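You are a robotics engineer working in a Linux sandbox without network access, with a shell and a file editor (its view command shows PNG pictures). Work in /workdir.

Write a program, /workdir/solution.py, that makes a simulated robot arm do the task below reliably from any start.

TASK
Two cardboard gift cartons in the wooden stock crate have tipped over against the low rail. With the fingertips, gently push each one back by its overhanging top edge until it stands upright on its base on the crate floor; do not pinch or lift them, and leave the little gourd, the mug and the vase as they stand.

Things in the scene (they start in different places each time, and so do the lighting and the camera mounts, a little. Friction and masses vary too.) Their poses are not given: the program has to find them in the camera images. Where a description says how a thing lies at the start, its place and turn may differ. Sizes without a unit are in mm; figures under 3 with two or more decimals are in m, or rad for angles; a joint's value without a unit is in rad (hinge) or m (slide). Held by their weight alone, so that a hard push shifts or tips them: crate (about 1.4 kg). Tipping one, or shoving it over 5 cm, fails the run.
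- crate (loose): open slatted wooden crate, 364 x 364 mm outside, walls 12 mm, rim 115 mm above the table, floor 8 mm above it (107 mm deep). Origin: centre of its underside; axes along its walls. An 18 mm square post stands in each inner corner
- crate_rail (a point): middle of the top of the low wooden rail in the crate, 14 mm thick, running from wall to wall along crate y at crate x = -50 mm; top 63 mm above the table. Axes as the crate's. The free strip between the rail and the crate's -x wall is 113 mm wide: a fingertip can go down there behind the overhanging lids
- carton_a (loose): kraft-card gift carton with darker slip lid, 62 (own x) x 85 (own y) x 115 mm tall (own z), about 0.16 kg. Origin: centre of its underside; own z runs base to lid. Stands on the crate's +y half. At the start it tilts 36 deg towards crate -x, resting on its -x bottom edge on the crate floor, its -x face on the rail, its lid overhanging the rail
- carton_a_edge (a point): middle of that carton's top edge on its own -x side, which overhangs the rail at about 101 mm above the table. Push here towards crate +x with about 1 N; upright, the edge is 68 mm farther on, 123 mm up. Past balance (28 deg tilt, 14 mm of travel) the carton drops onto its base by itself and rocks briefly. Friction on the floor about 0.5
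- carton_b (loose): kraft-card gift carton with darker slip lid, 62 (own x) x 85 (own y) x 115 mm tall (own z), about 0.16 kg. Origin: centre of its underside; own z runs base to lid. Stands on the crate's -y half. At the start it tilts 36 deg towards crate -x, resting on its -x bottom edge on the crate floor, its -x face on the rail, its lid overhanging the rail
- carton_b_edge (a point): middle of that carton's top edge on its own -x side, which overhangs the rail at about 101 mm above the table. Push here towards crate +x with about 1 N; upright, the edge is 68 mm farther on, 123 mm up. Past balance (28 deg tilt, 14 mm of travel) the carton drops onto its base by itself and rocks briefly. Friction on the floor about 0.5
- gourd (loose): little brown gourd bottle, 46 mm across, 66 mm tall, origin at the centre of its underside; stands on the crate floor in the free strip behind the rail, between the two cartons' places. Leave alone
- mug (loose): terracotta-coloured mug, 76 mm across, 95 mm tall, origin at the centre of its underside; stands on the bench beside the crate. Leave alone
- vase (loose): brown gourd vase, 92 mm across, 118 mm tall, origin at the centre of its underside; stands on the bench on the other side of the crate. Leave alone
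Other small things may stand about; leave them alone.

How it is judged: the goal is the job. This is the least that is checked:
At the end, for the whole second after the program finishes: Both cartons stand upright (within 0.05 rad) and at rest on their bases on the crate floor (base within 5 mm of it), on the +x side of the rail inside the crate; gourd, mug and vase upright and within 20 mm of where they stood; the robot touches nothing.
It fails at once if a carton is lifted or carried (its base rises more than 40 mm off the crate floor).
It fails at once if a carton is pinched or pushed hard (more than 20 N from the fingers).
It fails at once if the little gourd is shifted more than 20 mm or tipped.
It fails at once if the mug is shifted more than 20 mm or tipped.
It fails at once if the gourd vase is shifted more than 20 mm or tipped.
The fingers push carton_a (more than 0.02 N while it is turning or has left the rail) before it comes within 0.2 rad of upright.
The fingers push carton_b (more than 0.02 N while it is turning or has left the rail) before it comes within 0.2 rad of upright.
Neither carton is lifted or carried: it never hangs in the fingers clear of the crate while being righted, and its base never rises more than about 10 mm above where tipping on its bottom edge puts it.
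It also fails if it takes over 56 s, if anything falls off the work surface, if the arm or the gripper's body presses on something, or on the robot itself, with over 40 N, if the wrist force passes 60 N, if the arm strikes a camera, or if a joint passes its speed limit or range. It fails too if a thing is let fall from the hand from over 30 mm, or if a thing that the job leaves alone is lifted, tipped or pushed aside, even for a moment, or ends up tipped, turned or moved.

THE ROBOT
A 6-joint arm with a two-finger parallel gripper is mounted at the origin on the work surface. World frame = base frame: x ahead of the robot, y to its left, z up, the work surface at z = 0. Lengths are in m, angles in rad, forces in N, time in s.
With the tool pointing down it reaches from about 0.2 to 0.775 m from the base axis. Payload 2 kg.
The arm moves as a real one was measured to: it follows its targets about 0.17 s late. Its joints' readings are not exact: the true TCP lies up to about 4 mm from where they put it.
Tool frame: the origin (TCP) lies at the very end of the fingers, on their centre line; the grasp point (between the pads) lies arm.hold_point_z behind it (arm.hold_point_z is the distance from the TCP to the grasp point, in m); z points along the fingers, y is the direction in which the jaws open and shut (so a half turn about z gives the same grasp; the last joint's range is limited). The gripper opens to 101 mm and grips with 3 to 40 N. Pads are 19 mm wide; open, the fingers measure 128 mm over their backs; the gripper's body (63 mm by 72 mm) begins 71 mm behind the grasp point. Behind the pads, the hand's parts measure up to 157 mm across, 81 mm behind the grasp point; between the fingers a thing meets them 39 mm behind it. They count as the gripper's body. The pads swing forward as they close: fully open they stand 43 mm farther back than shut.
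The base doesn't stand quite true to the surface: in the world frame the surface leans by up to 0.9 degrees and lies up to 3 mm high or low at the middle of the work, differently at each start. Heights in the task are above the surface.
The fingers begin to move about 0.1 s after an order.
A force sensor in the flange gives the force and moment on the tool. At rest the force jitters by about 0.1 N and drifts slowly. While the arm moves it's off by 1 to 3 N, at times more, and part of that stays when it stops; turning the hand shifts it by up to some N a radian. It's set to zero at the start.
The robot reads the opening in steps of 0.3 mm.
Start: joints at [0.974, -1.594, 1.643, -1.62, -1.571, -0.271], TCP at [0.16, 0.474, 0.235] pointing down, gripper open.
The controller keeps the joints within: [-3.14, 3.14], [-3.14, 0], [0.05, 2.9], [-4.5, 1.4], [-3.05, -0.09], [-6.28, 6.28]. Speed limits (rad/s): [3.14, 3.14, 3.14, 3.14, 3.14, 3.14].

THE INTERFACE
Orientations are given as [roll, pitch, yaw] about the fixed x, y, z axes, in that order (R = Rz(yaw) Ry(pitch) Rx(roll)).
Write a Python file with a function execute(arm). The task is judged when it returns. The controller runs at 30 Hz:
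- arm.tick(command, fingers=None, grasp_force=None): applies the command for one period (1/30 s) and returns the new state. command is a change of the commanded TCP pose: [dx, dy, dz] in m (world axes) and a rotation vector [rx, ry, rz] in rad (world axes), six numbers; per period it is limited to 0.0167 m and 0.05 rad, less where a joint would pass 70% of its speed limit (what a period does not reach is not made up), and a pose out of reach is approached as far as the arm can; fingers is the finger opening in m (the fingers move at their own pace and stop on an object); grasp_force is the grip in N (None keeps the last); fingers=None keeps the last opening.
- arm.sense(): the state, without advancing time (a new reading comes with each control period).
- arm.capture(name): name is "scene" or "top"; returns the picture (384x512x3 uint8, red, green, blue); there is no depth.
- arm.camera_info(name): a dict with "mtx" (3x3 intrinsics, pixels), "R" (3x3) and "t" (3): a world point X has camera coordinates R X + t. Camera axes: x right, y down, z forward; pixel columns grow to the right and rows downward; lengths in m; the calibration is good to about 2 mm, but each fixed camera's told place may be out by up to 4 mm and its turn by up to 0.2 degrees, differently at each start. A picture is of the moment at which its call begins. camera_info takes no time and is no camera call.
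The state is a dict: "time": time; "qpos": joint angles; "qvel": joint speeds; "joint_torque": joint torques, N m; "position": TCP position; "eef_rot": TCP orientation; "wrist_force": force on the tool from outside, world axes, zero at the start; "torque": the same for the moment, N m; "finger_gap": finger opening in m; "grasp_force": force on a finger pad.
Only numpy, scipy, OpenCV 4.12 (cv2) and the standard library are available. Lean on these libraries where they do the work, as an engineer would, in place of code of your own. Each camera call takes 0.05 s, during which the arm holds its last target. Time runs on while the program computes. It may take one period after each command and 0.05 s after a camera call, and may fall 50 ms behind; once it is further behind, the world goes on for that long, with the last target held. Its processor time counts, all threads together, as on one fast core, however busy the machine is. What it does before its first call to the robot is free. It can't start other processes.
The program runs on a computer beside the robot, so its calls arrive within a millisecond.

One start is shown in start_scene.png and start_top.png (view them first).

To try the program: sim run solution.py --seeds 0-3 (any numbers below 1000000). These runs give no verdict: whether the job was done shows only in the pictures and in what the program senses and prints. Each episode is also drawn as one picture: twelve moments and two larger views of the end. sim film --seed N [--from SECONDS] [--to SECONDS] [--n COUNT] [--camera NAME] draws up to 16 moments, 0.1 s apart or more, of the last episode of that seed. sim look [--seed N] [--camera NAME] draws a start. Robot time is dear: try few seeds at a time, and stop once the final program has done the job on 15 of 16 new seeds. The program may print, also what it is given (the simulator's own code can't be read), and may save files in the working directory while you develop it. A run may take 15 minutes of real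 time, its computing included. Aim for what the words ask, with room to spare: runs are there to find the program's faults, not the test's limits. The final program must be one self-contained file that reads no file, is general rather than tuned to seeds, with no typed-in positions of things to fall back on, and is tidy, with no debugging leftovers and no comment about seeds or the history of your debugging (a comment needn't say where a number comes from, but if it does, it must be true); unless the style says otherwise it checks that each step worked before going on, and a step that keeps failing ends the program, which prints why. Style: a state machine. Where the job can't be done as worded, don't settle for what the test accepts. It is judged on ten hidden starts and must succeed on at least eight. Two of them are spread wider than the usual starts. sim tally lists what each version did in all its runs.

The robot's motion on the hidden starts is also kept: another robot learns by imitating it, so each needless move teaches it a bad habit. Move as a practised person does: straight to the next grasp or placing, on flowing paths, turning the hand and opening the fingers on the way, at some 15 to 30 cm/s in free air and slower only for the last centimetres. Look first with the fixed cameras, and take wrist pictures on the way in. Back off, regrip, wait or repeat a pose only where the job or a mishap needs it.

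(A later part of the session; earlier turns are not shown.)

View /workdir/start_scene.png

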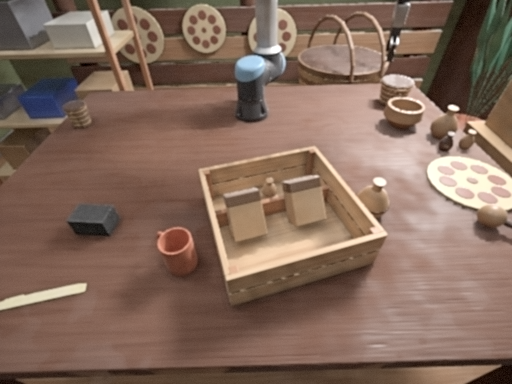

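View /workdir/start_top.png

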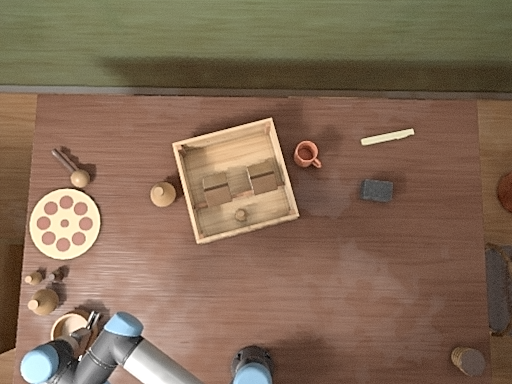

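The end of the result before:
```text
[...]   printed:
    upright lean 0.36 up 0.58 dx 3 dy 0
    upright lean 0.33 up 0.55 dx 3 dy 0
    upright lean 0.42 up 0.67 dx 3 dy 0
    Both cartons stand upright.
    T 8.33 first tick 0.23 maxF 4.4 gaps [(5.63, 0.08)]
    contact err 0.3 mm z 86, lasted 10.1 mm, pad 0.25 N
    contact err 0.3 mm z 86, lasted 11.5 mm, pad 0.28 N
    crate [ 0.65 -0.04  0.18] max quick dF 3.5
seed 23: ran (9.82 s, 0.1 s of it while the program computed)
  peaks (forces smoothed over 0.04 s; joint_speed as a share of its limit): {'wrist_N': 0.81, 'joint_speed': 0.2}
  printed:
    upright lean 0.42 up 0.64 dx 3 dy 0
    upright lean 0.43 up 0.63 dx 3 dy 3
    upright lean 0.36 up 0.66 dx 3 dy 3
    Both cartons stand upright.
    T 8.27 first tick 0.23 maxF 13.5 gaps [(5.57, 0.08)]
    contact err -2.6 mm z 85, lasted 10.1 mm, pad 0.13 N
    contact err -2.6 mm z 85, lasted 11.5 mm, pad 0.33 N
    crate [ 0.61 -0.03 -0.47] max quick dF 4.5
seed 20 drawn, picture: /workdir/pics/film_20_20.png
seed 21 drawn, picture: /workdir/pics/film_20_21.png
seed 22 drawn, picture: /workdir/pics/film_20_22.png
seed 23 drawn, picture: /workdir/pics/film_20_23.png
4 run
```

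```bash
cd /workdir; cat > ba.py <<'E'
import pickle,glob,numpy as np,cv2
rows=[]
for f in sorted(glob.glob('runs/*.pkl'))[-4:]:
    d=pickle.load(open(f,'rb')); r=[]
    for n,sl in(('scene',np.s_[100:300,110:380]),('top',np.s_[100:300,140:410])):
        P=[p for t,m,p in d['pics'] if m==n]; a,b=P[0][sl][:,:,::-1],P[-1][sl][:,:,::-1]
        r+=[b,cv2.convertScaleAbs(cv2.absdiff(a,b),alpha=3)]
    rows.append(np.hstack(r))
cv2.imwrite('z.png',cv2.resize(np.vstack(rows),None,fx=1.7,fy=1.7))
E
python3 ba.py; cat solution.py
```

View /workdir/z.png

```text
"""Stand two leaning cartons upright in their crate with the shut fingertips.

The crate and the cartons are found by fitting their edges to the two fixed
cameras' pictures. The fingertips go down behind each overhanging lid and push
its edge, along the arc on which it turns, until the carton is past balance and
settles on its base. Each result is checked in a new picture.
"""
from collections import deque, namedtuple
from enum import Enum, auto
from itertools import product

import cv2
import numpy as np
from scipy.interpolate import BSpline
from scipy.optimize import minimize
from scipy.spatial.transform import Rotation

cv2.setNumThreads(1)

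# Geometry in the crate's frame (m, rad).
CRATE_OUTER, CRATE_INNER = 0.182, 0.170    # half widths
RIM_Z, FLOOR_Z = 0.115, 0.008
RAIL_FACE_X, RAIL_TOP_Z = -0.043, 0.063
DEPTH, WIDTH, HEIGHT = 0.062, 0.085, 0.115
LID_HEIGHT = 0.022
START_TILT = np.radians(36)
PIVOT_X = RAIL_FACE_X + (RAIL_TOP_Z - FLOOR_Z) * np.tan(START_TILT)

# Perception.
MIN_RIM_SCORE = 0.30
MIN_CARTON_SCORE = 0.40
MIN_SCORE_LEAD = 0.04       # of one posture over the other
TOP_CAMERA_WEIGHT = 0.65    # looking straight down, it suffers less from the bench's height error

# The push.
FINGER_HALF_WIDTH = 0.0095
STANDOFF = 0.020            # gap between the fingers and the edge before the push
OVERLAP = 0.020             # the fingertips start this far below the edge
TRAVEL = 0.034              # well past balance, well short of upright
RISE = np.radians(30)       # the edge climbs as the carton turns; the fingers climb with it
RETRY_EXTRA = 0.008         # added to the standoff and the travel at each new attempt
CROSSING_Z = 0.108          # over the gourd, behind the lids
CLEAR_Z = 0.21              # over everything in and beside the crate
SETTLE_TIME = 0.4           # for the arm to stop and a carton to finish rocking
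ATTEMPTS = 3

# Motion.
PERIOD = 1 / 30
FREE_SPEED, CRATE_SPEED, PUSH_SPEED = 0.28, 0.20, 0.05
ACCELERATION = 0.6
TURN_RATE = 1.4
FORCE_LIMIT = 12.0
PATH_LIMIT = 0.025
SHUT_GAP, SHUT_FORCE = 0.004, 5.0

Crate = namedtuple("Crate", "x y yaw")
# A carton in the crate: the middle of its -x bottom edge, and its tilt towards the rail.
Carton = namedtuple("Carton", "x y tilt")


class Failure(Exception):
    """The job cannot go on."""


class Blocked(Exception):
    """The hand met something or left its path."""


# ---------------------------------------------------------------- geometry

def turned(points, yaw):
    """Points (..., 3) turned about the vertical."""
    c, s = np.cos(yaw), np.sin(yaw)
    return np.asarray(points) @ np.array([[c, s, 0], [-s, c, 0], [0, 0, 1]])


def to_world(crate, points):
    return turned(points, crate.yaw) + [crate.x, crate.y, 0]


def to_crate(crate, points):
    return turned(np.asarray(points) - [crate.x, crate.y, 0], -crate.yaw)


def carton_frame(carton):
    """Rotation and origin of a carton's bottom edge frame in the crate."""
    rotation = Rotation.from_euler("y", -carton.tilt).as_matrix()
    return rotation, np.array([carton.x, carton.y, FLOOR_Z])


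def top_edge(carton):
    rotation, origin = carton_frame(carton)
    return origin + HEIGHT * rotation[:, 2]


def ring(low, high, z):
    """The four sides of a level rectangle, with their outward normals."""
    corners = np.array([[low[0], low[1], z], [high[0], low[1], z],
                        [high[0], high[1], z], [low[0], high[1], z]])
    normals = np.array([[0, -1, 0], [1, 0, 0], [0, 1, 0], [-1, 0, 0]], float)
    return zip(corners, np.roll(corners, -1, axis=0), normals)


class Wireframe:
    """Short pieces of a body's edges, each with the two faces that meet there."""

    def __init__(self, edges, piece):
        ends, faces = [], []
        for a, b, *normals in edges:
            count = max(1, round(np.linalg.norm(b - a) / piece))
            cuts = np.linspace(a, b, count + 1)
            ends += zip(cuts[:-1], cuts[1:])
            faces += [normals] * count
        self.ends, self.faces = np.array(ends), np.array(faces)

    def facing(self, eye):
        """The pieces on faces turned towards a point in the body's frame."""
        sight = eye - self.ends.mean(axis=1)
        sight /= np.linalg.norm(sight, axis=1, keepdims=True)
        return self.ends[np.einsum("nfk,nk->nf", self.faces, sight).max(axis=1) > 0.05]


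def crate_wireframe():
    """The rim's two borders, each running with the rim on its left."""
    up = np.array([0, 0, 1.0])
    edges = [(a, b, up, up) for a, b, _ in ring([-CRATE_OUTER] * 2, [CRATE_OUTER] * 2, RIM_Z)]
    edges += [(b, a, up, up) for a, b, _ in ring([-CRATE_INNER] * 2, [CRATE_INNER] * 2, RIM_Z)]
    return Wireframe(edges, 0.06)


def carton_wireframe():
    up = np.array([0, 0, 1.0])
    low, high = (0, -WIDTH / 2), (DEPTH, WIDTH / 2)
    base = list(ring(low, high, 0))
    edges = [(a, b, n, -up) for a, b, n in base]
    edges += [(a, b, n, up) for a, b, n in ring(low, high, HEIGHT)]
    edges += [(a, b, n, n) for a, b, n in ring(low, high, HEIGHT - LID_HEIGHT)]
    edges += [(a, a + HEIGHT * up, n, base[i - 1][2]) for i, (a, _, n) in enumerate(base)]
    return Wireframe(edges, 0.035)


CRATE_EDGES, CARTON_EDGES = crate_wireframe(), carton_wireframe()


# -------------------------------------------------------------- perception

class View:
    """One calibrated picture."""

    ALONG = np.linspace(0.1, 0.9, 6)[:, None]
    HALF_CONTRAST = 0.15    # step in log colour that counts as half an edge

    def __init__(self, arm, name):
        picture = arm.capture(name).astype(np.float32)
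        info = arm.camera_info(name)
        self.colour = np.log(cv2.GaussianBlur(picture, (0, 0), 0.7) + 10)
        self.matrix = info["mtx"] @ np.column_stack([info["R"], info["t"]])
        self.eye = -info["R"].T @ info["t"]

    def project(self, points):
        image = points @ self.matrix[:, :3].T + self.matrix[:, 3]
        return image[..., :2] / image[..., 2:]

    def sample(self, pixels):
        grid = pixels.reshape(-1, pixels.shape[-2], 2).astype(np.float32)
        values = cv2.remap(self.colour, grid, None, cv2.INTER_LINEAR,
                           borderMode=cv2.BORDER_REPLICATE)
        return values.reshape(*pixels.shape[:-1], 3)

    def edge_score(self, ends, bright_left=False):
        """How well pieces (..., n, 2, 3) lie on colour steps; 1 at best."""
        pixels = self.project(ends)
        start, span = pixels[..., :1, :], np.diff(pixels, axis=-2)
        length = np.linalg.norm(span, axis=-1, keepdims=True) + 1e-9
        across = span[..., ::-1] * [1, -1] / length
        points = start + self.ALONG * span
        step = (self.sample(points + across) - self.sample(points - across)).mean(axis=-2)
        contrast = step.sum(axis=-1) / 3 ** 0.5 if bright_left else np.linalg.norm(step, axis=-1)
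        strength = contrast / (abs(contrast) + self.HALF_CONTRAST)
        return np.average(strength, axis=-1, weights=length[..., 0, 0])


def climb(score, start, steps):
    """The nearby maximum of score, and its value."""
    start, steps, n = np.asarray(start, float), np.asarray(steps), len(start)
    result = minimize(lambda u: -score(start + u * steps), np.zeros(n), method="Nelder-Mead",
                      options=dict(initial_simplex=np.vstack([np.zeros(n), np.eye(n)]),
                                   xatol=0.1, fatol=1e-3, maxfev=80))
    return start + result.x * steps, -result.fun


def search_rim(top):
    """The crate, up to a quarter turn: a bright square frame on a darker bench."""
    cell = 0.004
    xs, ys = np.arange(0.0, 1.1, cell), np.arange(-0.7, 0.7, cell)
    plane = np.stack(np.meshgrid(xs, ys, [RIM_Z], indexing="ij"), axis=-1)[:, :, 0]
    brightness = np.ascontiguousarray(top.sample(top.project(plane))[..., 1])
    reach = int(1.5 * CRATE_OUTER / cell) + 3
    u, v = np.mgrid[-reach:reach + 1, -reach:reach + 1] * cell
    wall = CRATE_OUTER - CRATE_INNER
    found = []
    for yaw in np.radians(np.arange(-45, 45, 3)):
        c, s = np.cos(yaw), np.sin(yaw)
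        out = np.maximum(abs(c * u + s * v), abs(c * v - s * u)) - (CRATE_OUTER - wall / 2)
        rim, outside, inside = (np.exp(-((out - at) / (wall / 2)) ** 2)
                                for at in (0, 1.2 * wall, -1.2 * wall))
        template = rim / rim.sum() - 0.7 * outside / outside.sum() - 0.3 * inside / inside.sum()
        match = cv2.matchTemplate(brightness, template.astype(np.float32), cv2.TM_CCORR)
        _, value, _, (j, i) = cv2.minMaxLoc(match)
        found.append((value, Crate(xs[i + reach], ys[j + reach], yaw)))
    return max(found)[1]


def fit_rim(view, guess):
    """The crate as this camera sees it, and how well its rim fits."""
    def fit(pose, shifts=0.0):
        return view.edge_score(to_world(Crate(*pose), CRATE_EDGES.ends) + shifts, bright_left=True)

    offsets = np.arange(-0.015, 0.016, 0.003)
    shifts = np.array(list(product(offsets, offsets, [0.0])))
    dx, dy, _ = shifts[fit(guess, shifts[:, None, None]).argmax()]
    pose, score = climb(fit, [guess.x + dx, guess.y + dy, guess.yaw], [0.002, 0.002, 0.015])
    return Crate(*pose), score


def carton_score(sights, carton, shifts=((0, 0, 0),)):
    """Edge score of a carton, for each shift, in (view, crate as seen there) pairs."""
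    rotation, origin = carton_frame(carton)
    shifts = np.asarray(shifts)[:, None, None]
    scores = []
    for view, crate in sights:
        eye = to_crate(crate, view.eye)
        ends = CARTON_EDGES.facing((eye - origin) @ rotation) @ rotation.T + origin
        middle = ends.mean(axis=1)
        at_rim = middle + (eye - middle) * (RIM_Z - middle[:, 2:]) / (eye[2] - middle[:, 2:])
        ends = ends[(middle[:, 2] > RIM_Z) | (abs(at_rim[:, :2]).max(axis=1) < CRATE_INNER)]
        scores.append(view.edge_score(to_world(crate, ends + shifts)))
    return np.mean(scores, axis=0)


def search_carton(sights, guess, dxs, dys):
    """The best of a grid of shifted poses, and its score."""
    shifts = np.array(list(product(dxs, dys, [0.0])))
    scores = carton_score(sights, guess, shifts)
    dx, dy, _ = shifts[scores.argmax()]
    return guess._replace(x=guess.x + dx, y=guess.y + dy), scores.max()


def search_leaning(sights, side):
    """The carton that leans on the rail in the crate's +y or -y half."""
    middle, play = CRATE_INNER / 2, (CRATE_INNER - WIDTH) / 2
    return search_carton(sights, Carton(PIVOT_X, side * middle, START_TILT),
                         [-0.002, 0.0, 0.002], np.arange(-play, play, 0.002))


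def survey(arm):
    """The crate, the crate as the scene camera sees it, and the two leaning cartons.

    None if the pictures do not show them clearly.
    """
    top, scene = View(arm, "top"), View(arm, "scene")
    in_top, top_score = fit_rim(top, search_rim(top))
    in_scene, scene_score = fit_rim(scene, in_top)
    options = []
    for quarter in np.pi / 2 * np.arange(-1, 3):
        crates = [c._replace(yaw=c.yaw + quarter) for c in (in_top, in_scene)]
        sights = list(zip((top, scene), crates))
        cartons, scores = zip(*(search_leaning(sights, side) for side in (1, -1)))
        options.append((min(scores), crates, cartons))
    score, crates, cartons = max(options)
    if min(top_score, scene_score) < MIN_RIM_SCORE or score < MIN_CARTON_SCORE:
        return None
    crate = Crate(*np.average(crates, axis=0, weights=[TOP_CAMERA_WEIGHT, 1 - TOP_CAMERA_WEIGHT]))
    return crate, crates[1], [c._replace(x=PIVOT_X) for c in cartons]


def posture(view, crate, carton):
    """Whether a carton that was seen leaning is now "upright", "leaning" or "unclear"."""
    near = np.arange(-0.006, 0.007, 0.003)
    sights = [(view, crate)]
    _, leaning = search_carton(sights, carton, near, near)
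    _, upright = search_carton(sights, carton._replace(tilt=0.0),
                               np.arange(-0.009, 0.022, 0.003), near)
    if max(upright, leaning) < MIN_CARTON_SCORE or abs(upright - leaning) < MIN_SCORE_LEAD:
        return "unclear"
    return "upright" if upright > leaning else "leaning"


# ------------------------------------------------------------------ motion

def timed_path(controls, speed, least_time=0.0):
    """One point per period along a smooth curve guided by the control points, rest to rest."""
    knots = np.r_[0, 0, np.linspace(0, 1, len(controls) - 1), 1, 1]
    curve = BSpline(knots, np.array(controls), 2)
    u = np.linspace(0, 1, 300)
    first, second = curve(u, 1), curve(u, 2)
    bend = (np.linalg.norm(np.cross(first, second), axis=1)
            / (np.linalg.norm(first, axis=1) ** 3 + 1e-12))
    limit = np.minimum(speed ** 2, ACCELERATION / (bend + 1e-9))
    limit[[0, -1]] = 0
    steps = np.linalg.norm(np.diff(curve(u), axis=0), axis=1)
    along = np.r_[0, np.cumsum(steps)]
    speeds = np.sqrt((limit + 2 * ACCELERATION * abs(along[:, None] - along)).min(axis=1))
    times = np.r_[0, np.cumsum(2 * steps / (speeds[1:] + speeds[:-1] + 1e-9))]
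    count = int(np.ceil(max(times[-1], least_time) / PERIOD))
    return curve(np.interp(np.linspace(0, times[-1], count + 1)[1:], times, u))


class Hand:
    """The shut hand, pointing down, with its commanded pose."""

    def __init__(self, arm):
        self.arm = arm
        self.state = arm.sense()
        self.position = np.array(self.state["position"])
        self.yaw = self.state["eef_rot"][2]
        self.trail = deque([self.position], maxlen=15)
        # The force reading shifts as the hand turns, so only a quick change means contact.
        self.forces = deque([self.state["wrist_force"]], maxlen=10)

    def step(self, position, yaw):
        command = np.r_[position - self.position, 0, 0, yaw - self.yaw]
        self.state = self.arm.tick(command, fingers=0.0, grasp_force=SHUT_FORCE)
        self.position, self.yaw = position, yaw
        self.trail.append(position)
        self.forces.append(self.state["wrist_force"])

    def hold(self, seconds):
        for _ in range(round(seconds / PERIOD)):
            self.step(self.position, self.yaw)

    def move(self, controls, speed, turn=0.0):
        """Follow a curve from here, turning on the way; back off if something is in the way."""
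        turning_share = 0.9
        points = timed_path([self.position, *controls], speed,
                            1.5 * abs(turn) / (TURN_RATE * turning_share))
        phase = np.minimum(np.arange(1, len(points) + 1) / (turning_share * len(points)), 1)
        yaws = self.yaw + turn * phase ** 2 * (3 - 2 * phase)
        for point, yaw in zip(points, yaws):
            self.step(point, yaw)
            force = np.linalg.norm(self.forces[-1] - self.forces[0])
            astray = np.linalg.norm(np.array(self.trail) - self.state["position"], axis=1).min()
            if force > FORCE_LIMIT or astray > PATH_LIMIT:
                for earlier in list(self.trail)[::-1]:
                    self.step(earlier, self.yaw)
                raise Blocked(f"{force:.0f} N on the hand, {1000 * astray:.0f} mm off its path")

    def turn_for(self, yaw, goal):
        """The turn to yaw, or to half a turn from it, that works the wrist least on the way to goal."""
        swing = np.arctan2(goal[1], goal[0]) - np.arctan2(self.position[1], self.position[0])
        return swing + (yaw - self.yaw - swing + np.pi / 2) % np.pi - np.pi / 2


# ----------------------------------------------------------- state machine

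class State(Enum):
    LOOK = auto()
    APPROACH = auto()
    PUSH = auto()
    LEAVE = auto()
    CHECK = auto()
    DONE = auto()


class Job:
    """Each state's method does its step and returns the next state."""

    def __init__(self, arm):
        self.arm = arm
        self.hand = Hand(arm)
        self.crate = self.crate_in_scene = None
        self.waiting, self.pushed = [], []
        self.failures = {}
        self.in_crate = False

    def run(self):
        steps = {State.LOOK: self.look, State.APPROACH: self.approach, State.PUSH: self.push,
                 State.LEAVE: self.leave, State.CHECK: self.check}
        state = State.LOOK
        while state is not State.DONE:
            try:
                state = steps[state]()
            except Blocked as why:
                if state is State.LEAVE:
                    raise Failure(f"the hand cannot leave the crate: {why}")
                self.count_failure(self.waiting[0], f"was not reached: {why}")
                state = State.LEAVE

    def look(self):
        for _ in range(ATTEMPTS):
            found = survey(self.arm)
            if found:
                self.crate, self.crate_in_scene, cartons = found
                here = to_crate(self.crate, self.hand.position)
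                self.waiting = sorted(cartons, key=lambda c: np.linalg.norm(top_edge(c) - here))
                self.failures = dict.fromkeys(cartons, 0)
                return State.APPROACH
        raise Failure("the pictures do not show the crate with two leaning cartons")

    def approach(self):
        """Bring the fingertips behind the next carton's overhanging edge."""
        goal = x, y, _ = self.push_path(self.waiting[0])[0]
        if self.in_crate:
            from_y = to_crate(self.crate, self.hand.position)[1]
            path = [(x, 0.9 * from_y + 0.1 * y, CROSSING_Z),
                    (x, 0.1 * from_y + 0.9 * y, CROSSING_Z), goal]
            self.hand.move(to_world(self.crate, path), CRATE_SPEED)
        else:
            path = to_world(self.crate, [(x, y, CLEAR_Z), goal])
            self.hand.move(path, FREE_SPEED, self.hand.turn_for(self.crate.yaw, path[-1]))
            self.in_crate = True
        if self.hand.state["finger_gap"] > SHUT_GAP:
            raise Blocked("the fingers are not shut")
        return State.CHECK if self.pushed else State.PUSH

    def push(self):
        self.hand.move(to_world(self.crate, self.push_path(self.waiting[0])[1:]), PUSH_SPEED)
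        self.pushed.append(self.waiting.pop(0))
        return State.APPROACH if self.waiting else State.LEAVE

    def leave(self):
        """Rise out of the crate, drawing back from the cartons."""
        x, y, z = to_crate(self.crate, self.hand.position)
        path = [(x - STANDOFF, y, z + 0.02), (x - STANDOFF, y, max(CLEAR_Z, z + 0.04))]
        self.hand.move(to_world(self.crate, path), CRATE_SPEED)
        self.hand.hold(SETTLE_TIME)
        self.in_crate = False
        return State.CHECK

    def check(self):
        """See that the pushed cartons stand; one that still leans is pushed again."""
        for _ in range(ATTEMPTS):
            view = View(self.arm, "scene")
            seen = {c: posture(view, self.crate_in_scene, c) for c in self.pushed}
            if "unclear" not in seen.values():
                break
            self.hand.hold(SETTLE_TIME)
        else:
            raise Failure("a pushed carton is seen neither upright nor on the rail")
        for carton, how in seen.items():
            if how == "leaning":
                self.count_failure(carton, "still leans on the rail")
                self.pushed.remove(carton)
                self.waiting.append(carton)
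        if not self.waiting:
            return State.DONE
        return State.PUSH if self.in_crate else State.APPROACH

    def push_path(self, carton):
        """Control points of the fingertips' push, in the crate: level at first, then rising."""
        extra = RETRY_EXTRA * self.failures[carton]
        touch = top_edge(carton) - [FINGER_HALF_WIDTH, 0, OVERLAP]
        lead = 0.4 * STANDOFF
        rising = [(x, 0, (x + lead) * np.tan(RISE)) for x in (-lead, 0, TRAVEL + extra)]
        return touch + np.array([(-STANDOFF - extra, 0, 0), *rising])

    def count_failure(self, carton, why):
        self.failures[carton] += 1
        message = f"carton_{'a' if carton.y > 0 else 'b'} {why}"
        if self.failures[carton] >= ATTEMPTS:
            raise Failure(message)
        print(f"{message}; trying again")


def execute(arm):
    try:
        Job(arm).run()
    except Failure as why:
        print(f"Stopped: {why}")
    else:
        print("Both cartons stand upright.")
```

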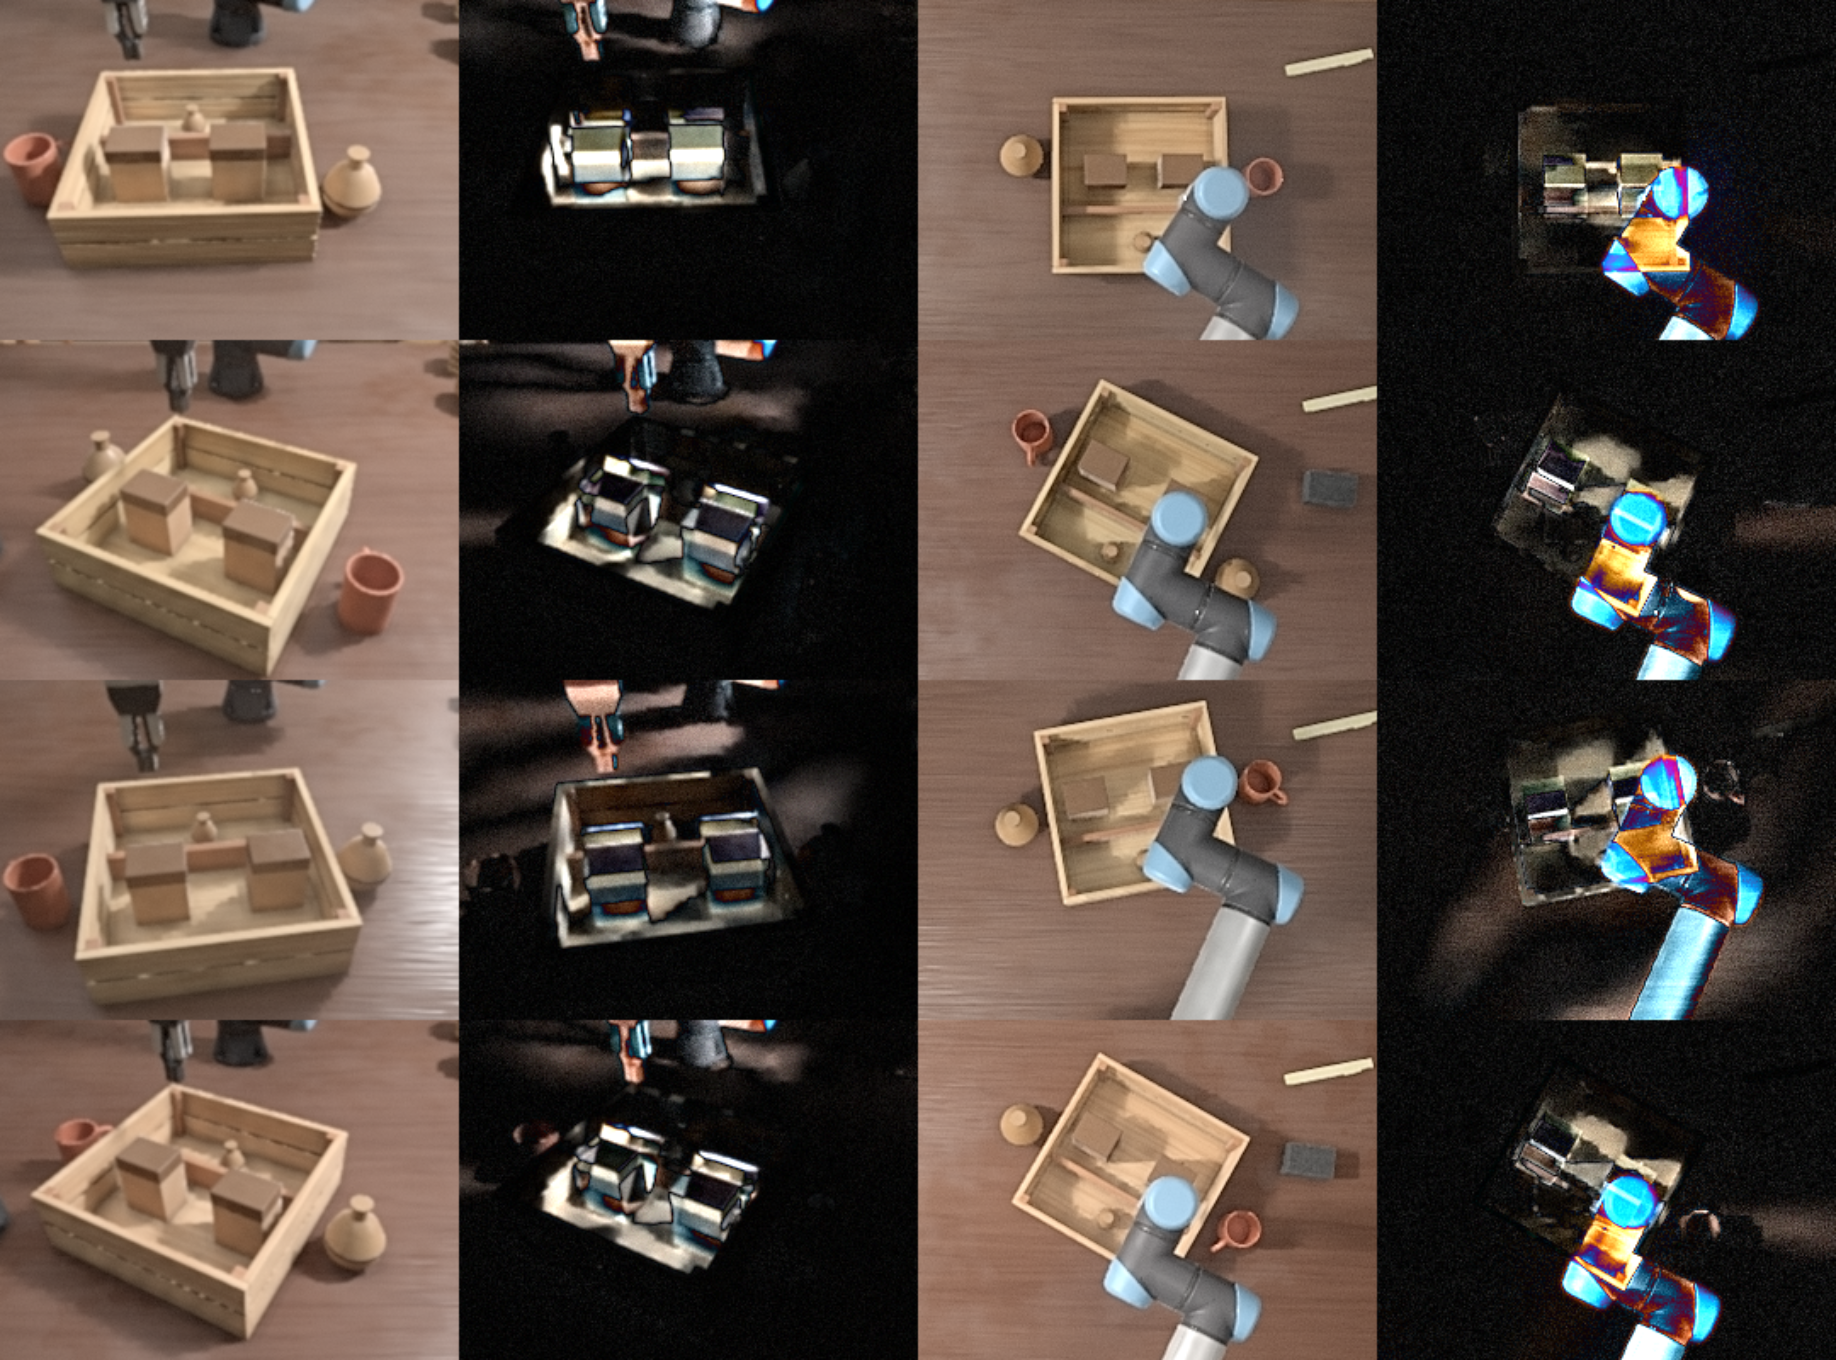

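```bash
cd /workdir; sed -i 's/def carton_score(sights, carton, shifts=((0, 0, 0),)):/def carton_score(sights, carton, shifts):/; s/    shifts = np.asarray(shifts)\[:, None, None\]/    shifts = shifts[:, None, None]/; s/"""The turn to yaw, or to half a turn from it, that works the wrist least on the way to goal."""/"""The turn to yaw, or half a turn from it, that works the wrist least going to goal."""/' solution.py; sim run solution.py --seeds 1000-1007
```

```text
seed 1000: ran (8.98 s, 0.08 s of it while the program computed)
  peaks (forces smoothed over 0.04 s; joint_speed as a share of its limit): {'wrist_N': 0.75, 'joint_speed': 0.2}
  printed:
    Both cartons stand upright.
seed 1001: ran (9.39 s, 0.09 s of it while the program computed)
  peaks (forces smoothed over 0.04 s; joint_speed as a share of its limit): {'wrist_N': 0.76, 'joint_speed': 0.22}
  printed:
    Both cartons stand upright.
seed 1002: ran (9.46 s, 0.09 s of it while the program computed)
  peaks (forces smoothed over 0.04 s; joint_speed as a share of its limit): {'wrist_N': 0.78, 'joint_speed': 0.25}
  printed:
    Both cartons stand upright.
seed 1003: ran (9.55 s, 0.08 s of it while the program computed)
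  peaks (forces smoothed over 0.04 s; joint_speed as a share of its limit): {'wrist_N': 0.78, 'joint_speed': 0.23}
  printed:
    Both cartons stand upright.
seed 1004: ran (9.52 s, 0.08 s of it while the program computed)
  peaks (forces smoothed over 0.04 s; joint_speed as a share of its limit): {'wrist_N': 0.78, 'joint_speed': 0.19}
  printed:
    Both cartons stand upright.
seed 1005: ran (9.56 s, 0.09 s of it while the program computed)
  peaks (forces smoothed over 0.04 s; joint_speed as a share of its limit): {'wrist_N': 0.78, 'joint_speed': 0.2}
  printed:
    Both cartons stand upright.
seed 1006: ran (9.32 s, 0.08 s of it while the program computed)
  peaks (forces smoothed over 0.04 s; joint_speed as a share of its limit): {'wrist_N': 0.77, 'joint_speed': 0.19}
  printed:
    Both cartons stand upright.
seed 1007: ran (9.32 s, 0.08 s of it while the program computed)
  peaks (forces smoothed over 0.04 s; joint_speed as a share of its limit): {'wrist_N': 0.77, 'joint_speed': 0.21}
  printed:
    Both cartons stand upright.
seed 1000 drawn, picture: /workdir/pics/film_28_1000.png
seed 1001 drawn, picture: /workdir/pics/film_28_1001.png
seed 1002 drawn, picture: /workdir/pics/film_28_1002.png
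seed 1003 drawn, picture: /workdir/pics/film_28_1003.png
seed 1004 drawn, picture: /workdir/pics/film_28_1004.png
seed 1005 drawn, picture: /workdir/pics/film_28_1005.png
seed 1006 drawn, picture: /workdir/pics/film_28_1006.png
seed 1007 drawn, picture: /workdir/pics/film_28_1007.png
8 run
```

```bash
cd /workdir; sim run solution.py --seeds 1008-1015 | grep -v drawn; python3 - <<'E'
import cv2,glob,numpy as np
T=[]
for s in range(1000,1016):
    im=cv2.imread(glob.glob(f'pics/film_*_{s}.png')[0]); T.append(im[675+90:675+370,600+90:600+570])
cv2.imwrite('z.png',np.vstack([np.hstack(T[i:i+4]) for i in range(0,16,4)]))
E
sim tally
```

View /workdir/z.png

```text
seed 1008: ran (9.56 s, 0.09 s of it while the program computed)
  peaks (forces smoothed over 0.04 s; joint_speed as a share of its limit): {'wrist_N': 0.8, 'joint_speed': 0.23}
  printed:
    Both cartons stand upright.
seed 1009: ran (9.68 s, 0.08 s of it while the program computed)
  peaks (forces smoothed over 0.04 s; joint_speed as a share of its limit): {'wrist_N': 0.8, 'joint_speed': 0.23}
  printed:
    Both cartons stand upright.
seed 1010: ran (9.56 s, 0.09 s of it while the program computed)
  peaks (forces smoothed over 0.04 s; joint_speed as a share of its limit): {'wrist_N': 0.82, 'joint_speed': 0.23}
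  printed:
    Both cartons stand upright.
seed 1011: ran (9.59 s, 0.09 s of it while the program computed)
  peaks (forces smoothed over 0.04 s; joint_speed as a share of its limit): {'wrist_N': 0.79, 'joint_speed': 0.2}
  printed:
    Both cartons stand upright.
seed 1012: ran (9.15 s, 0.08 s of it while the program computed)
  peaks (forces smoothed over 0.04 s; joint_speed as a share of its limit): {'wrist_N': 0.78, 'joint_speed': 0.19}
  printed:
    Both cartons stand upright.
seed 1013: ran (9.58 s, 0.08 s of it while the program computed)
  peaks (forces smoothed over 0.04 s; joint_speed as a share of its limit): {'wrist_N': 0.82, 'joint_speed': 0.22}
  printed:
    Both cartons stand upright.
seed 1014: ran (9.49 s, 0.09 s of it while the program computed)
  peaks (forces smoothed over 0.04 s; joint_speed as a share of its limit): {'wrist_N': 0.79, 'joint_speed': 0.22}
  printed:
    Both cartons stand upright.
seed 1015: ran (9.38 s, 0.08 s of it while the program computed)
  peaks (forces smoothed over 0.04 s; joint_speed as a share of its limit): {'wrist_N': 0.78, 'joint_speed': 0.2}
  printed:
    Both cartons stand upright.
8 run
version 1, grab.py: 2 runs, on seeds 0-1; peak wrist force 0 N, highest fall 0 mm, largest shift of a thing to be left alone 0 mm
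version 2, grab.py: 10 runs, on seeds 2-11; peak wrist force 0 N, highest fall 0 mm, largest shift of a thing to be left alone 0 mm
version 3, dev.py: 2 runs, on seeds 0-1; peak wrist force 3 N, highest fall 1 mm, largest shift of a thing to be left alone 0 mm
version 4, dev_rock.py: 1 runs, on seeds 3; peak wrist force 1 N, highest fall 1 mm, largest shift of a thing to be left alone 0 mm
version 5, dev_short.py: 1 runs, on seeds 8; peak wrist force 1 N, highest fall 1 mm, largest shift of a thing to be left alone 0 mm
version 6, dev.py: 4 runs, on seeds 20-23; peak wrist force 1 N, highest fall 1 mm, largest shift of a thing to be left alone 0 mm
version 7, solution.py as it stands: 16 runs, on seeds 1000-1015; peak wrist force 1 N, highest fall 1 mm, largest shift of a thing to be left alone 0 mm
```

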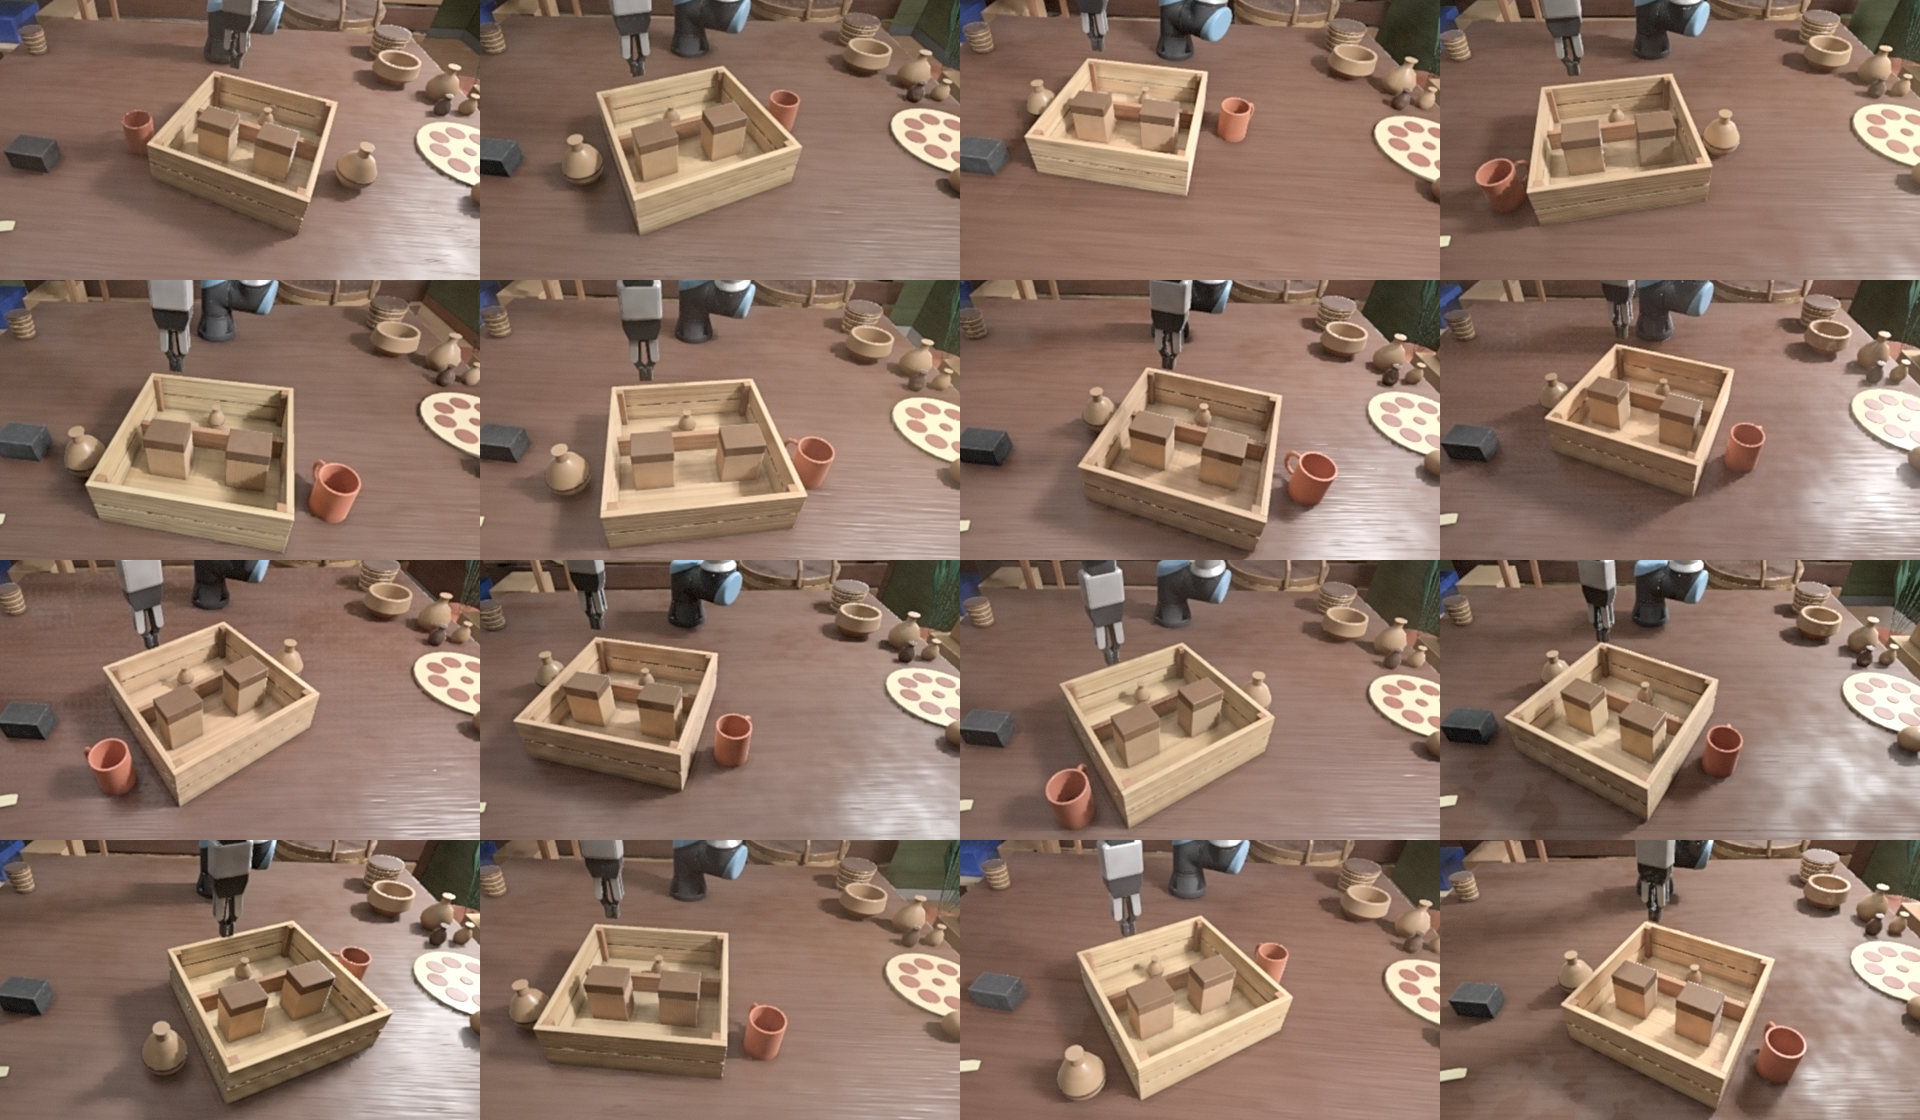

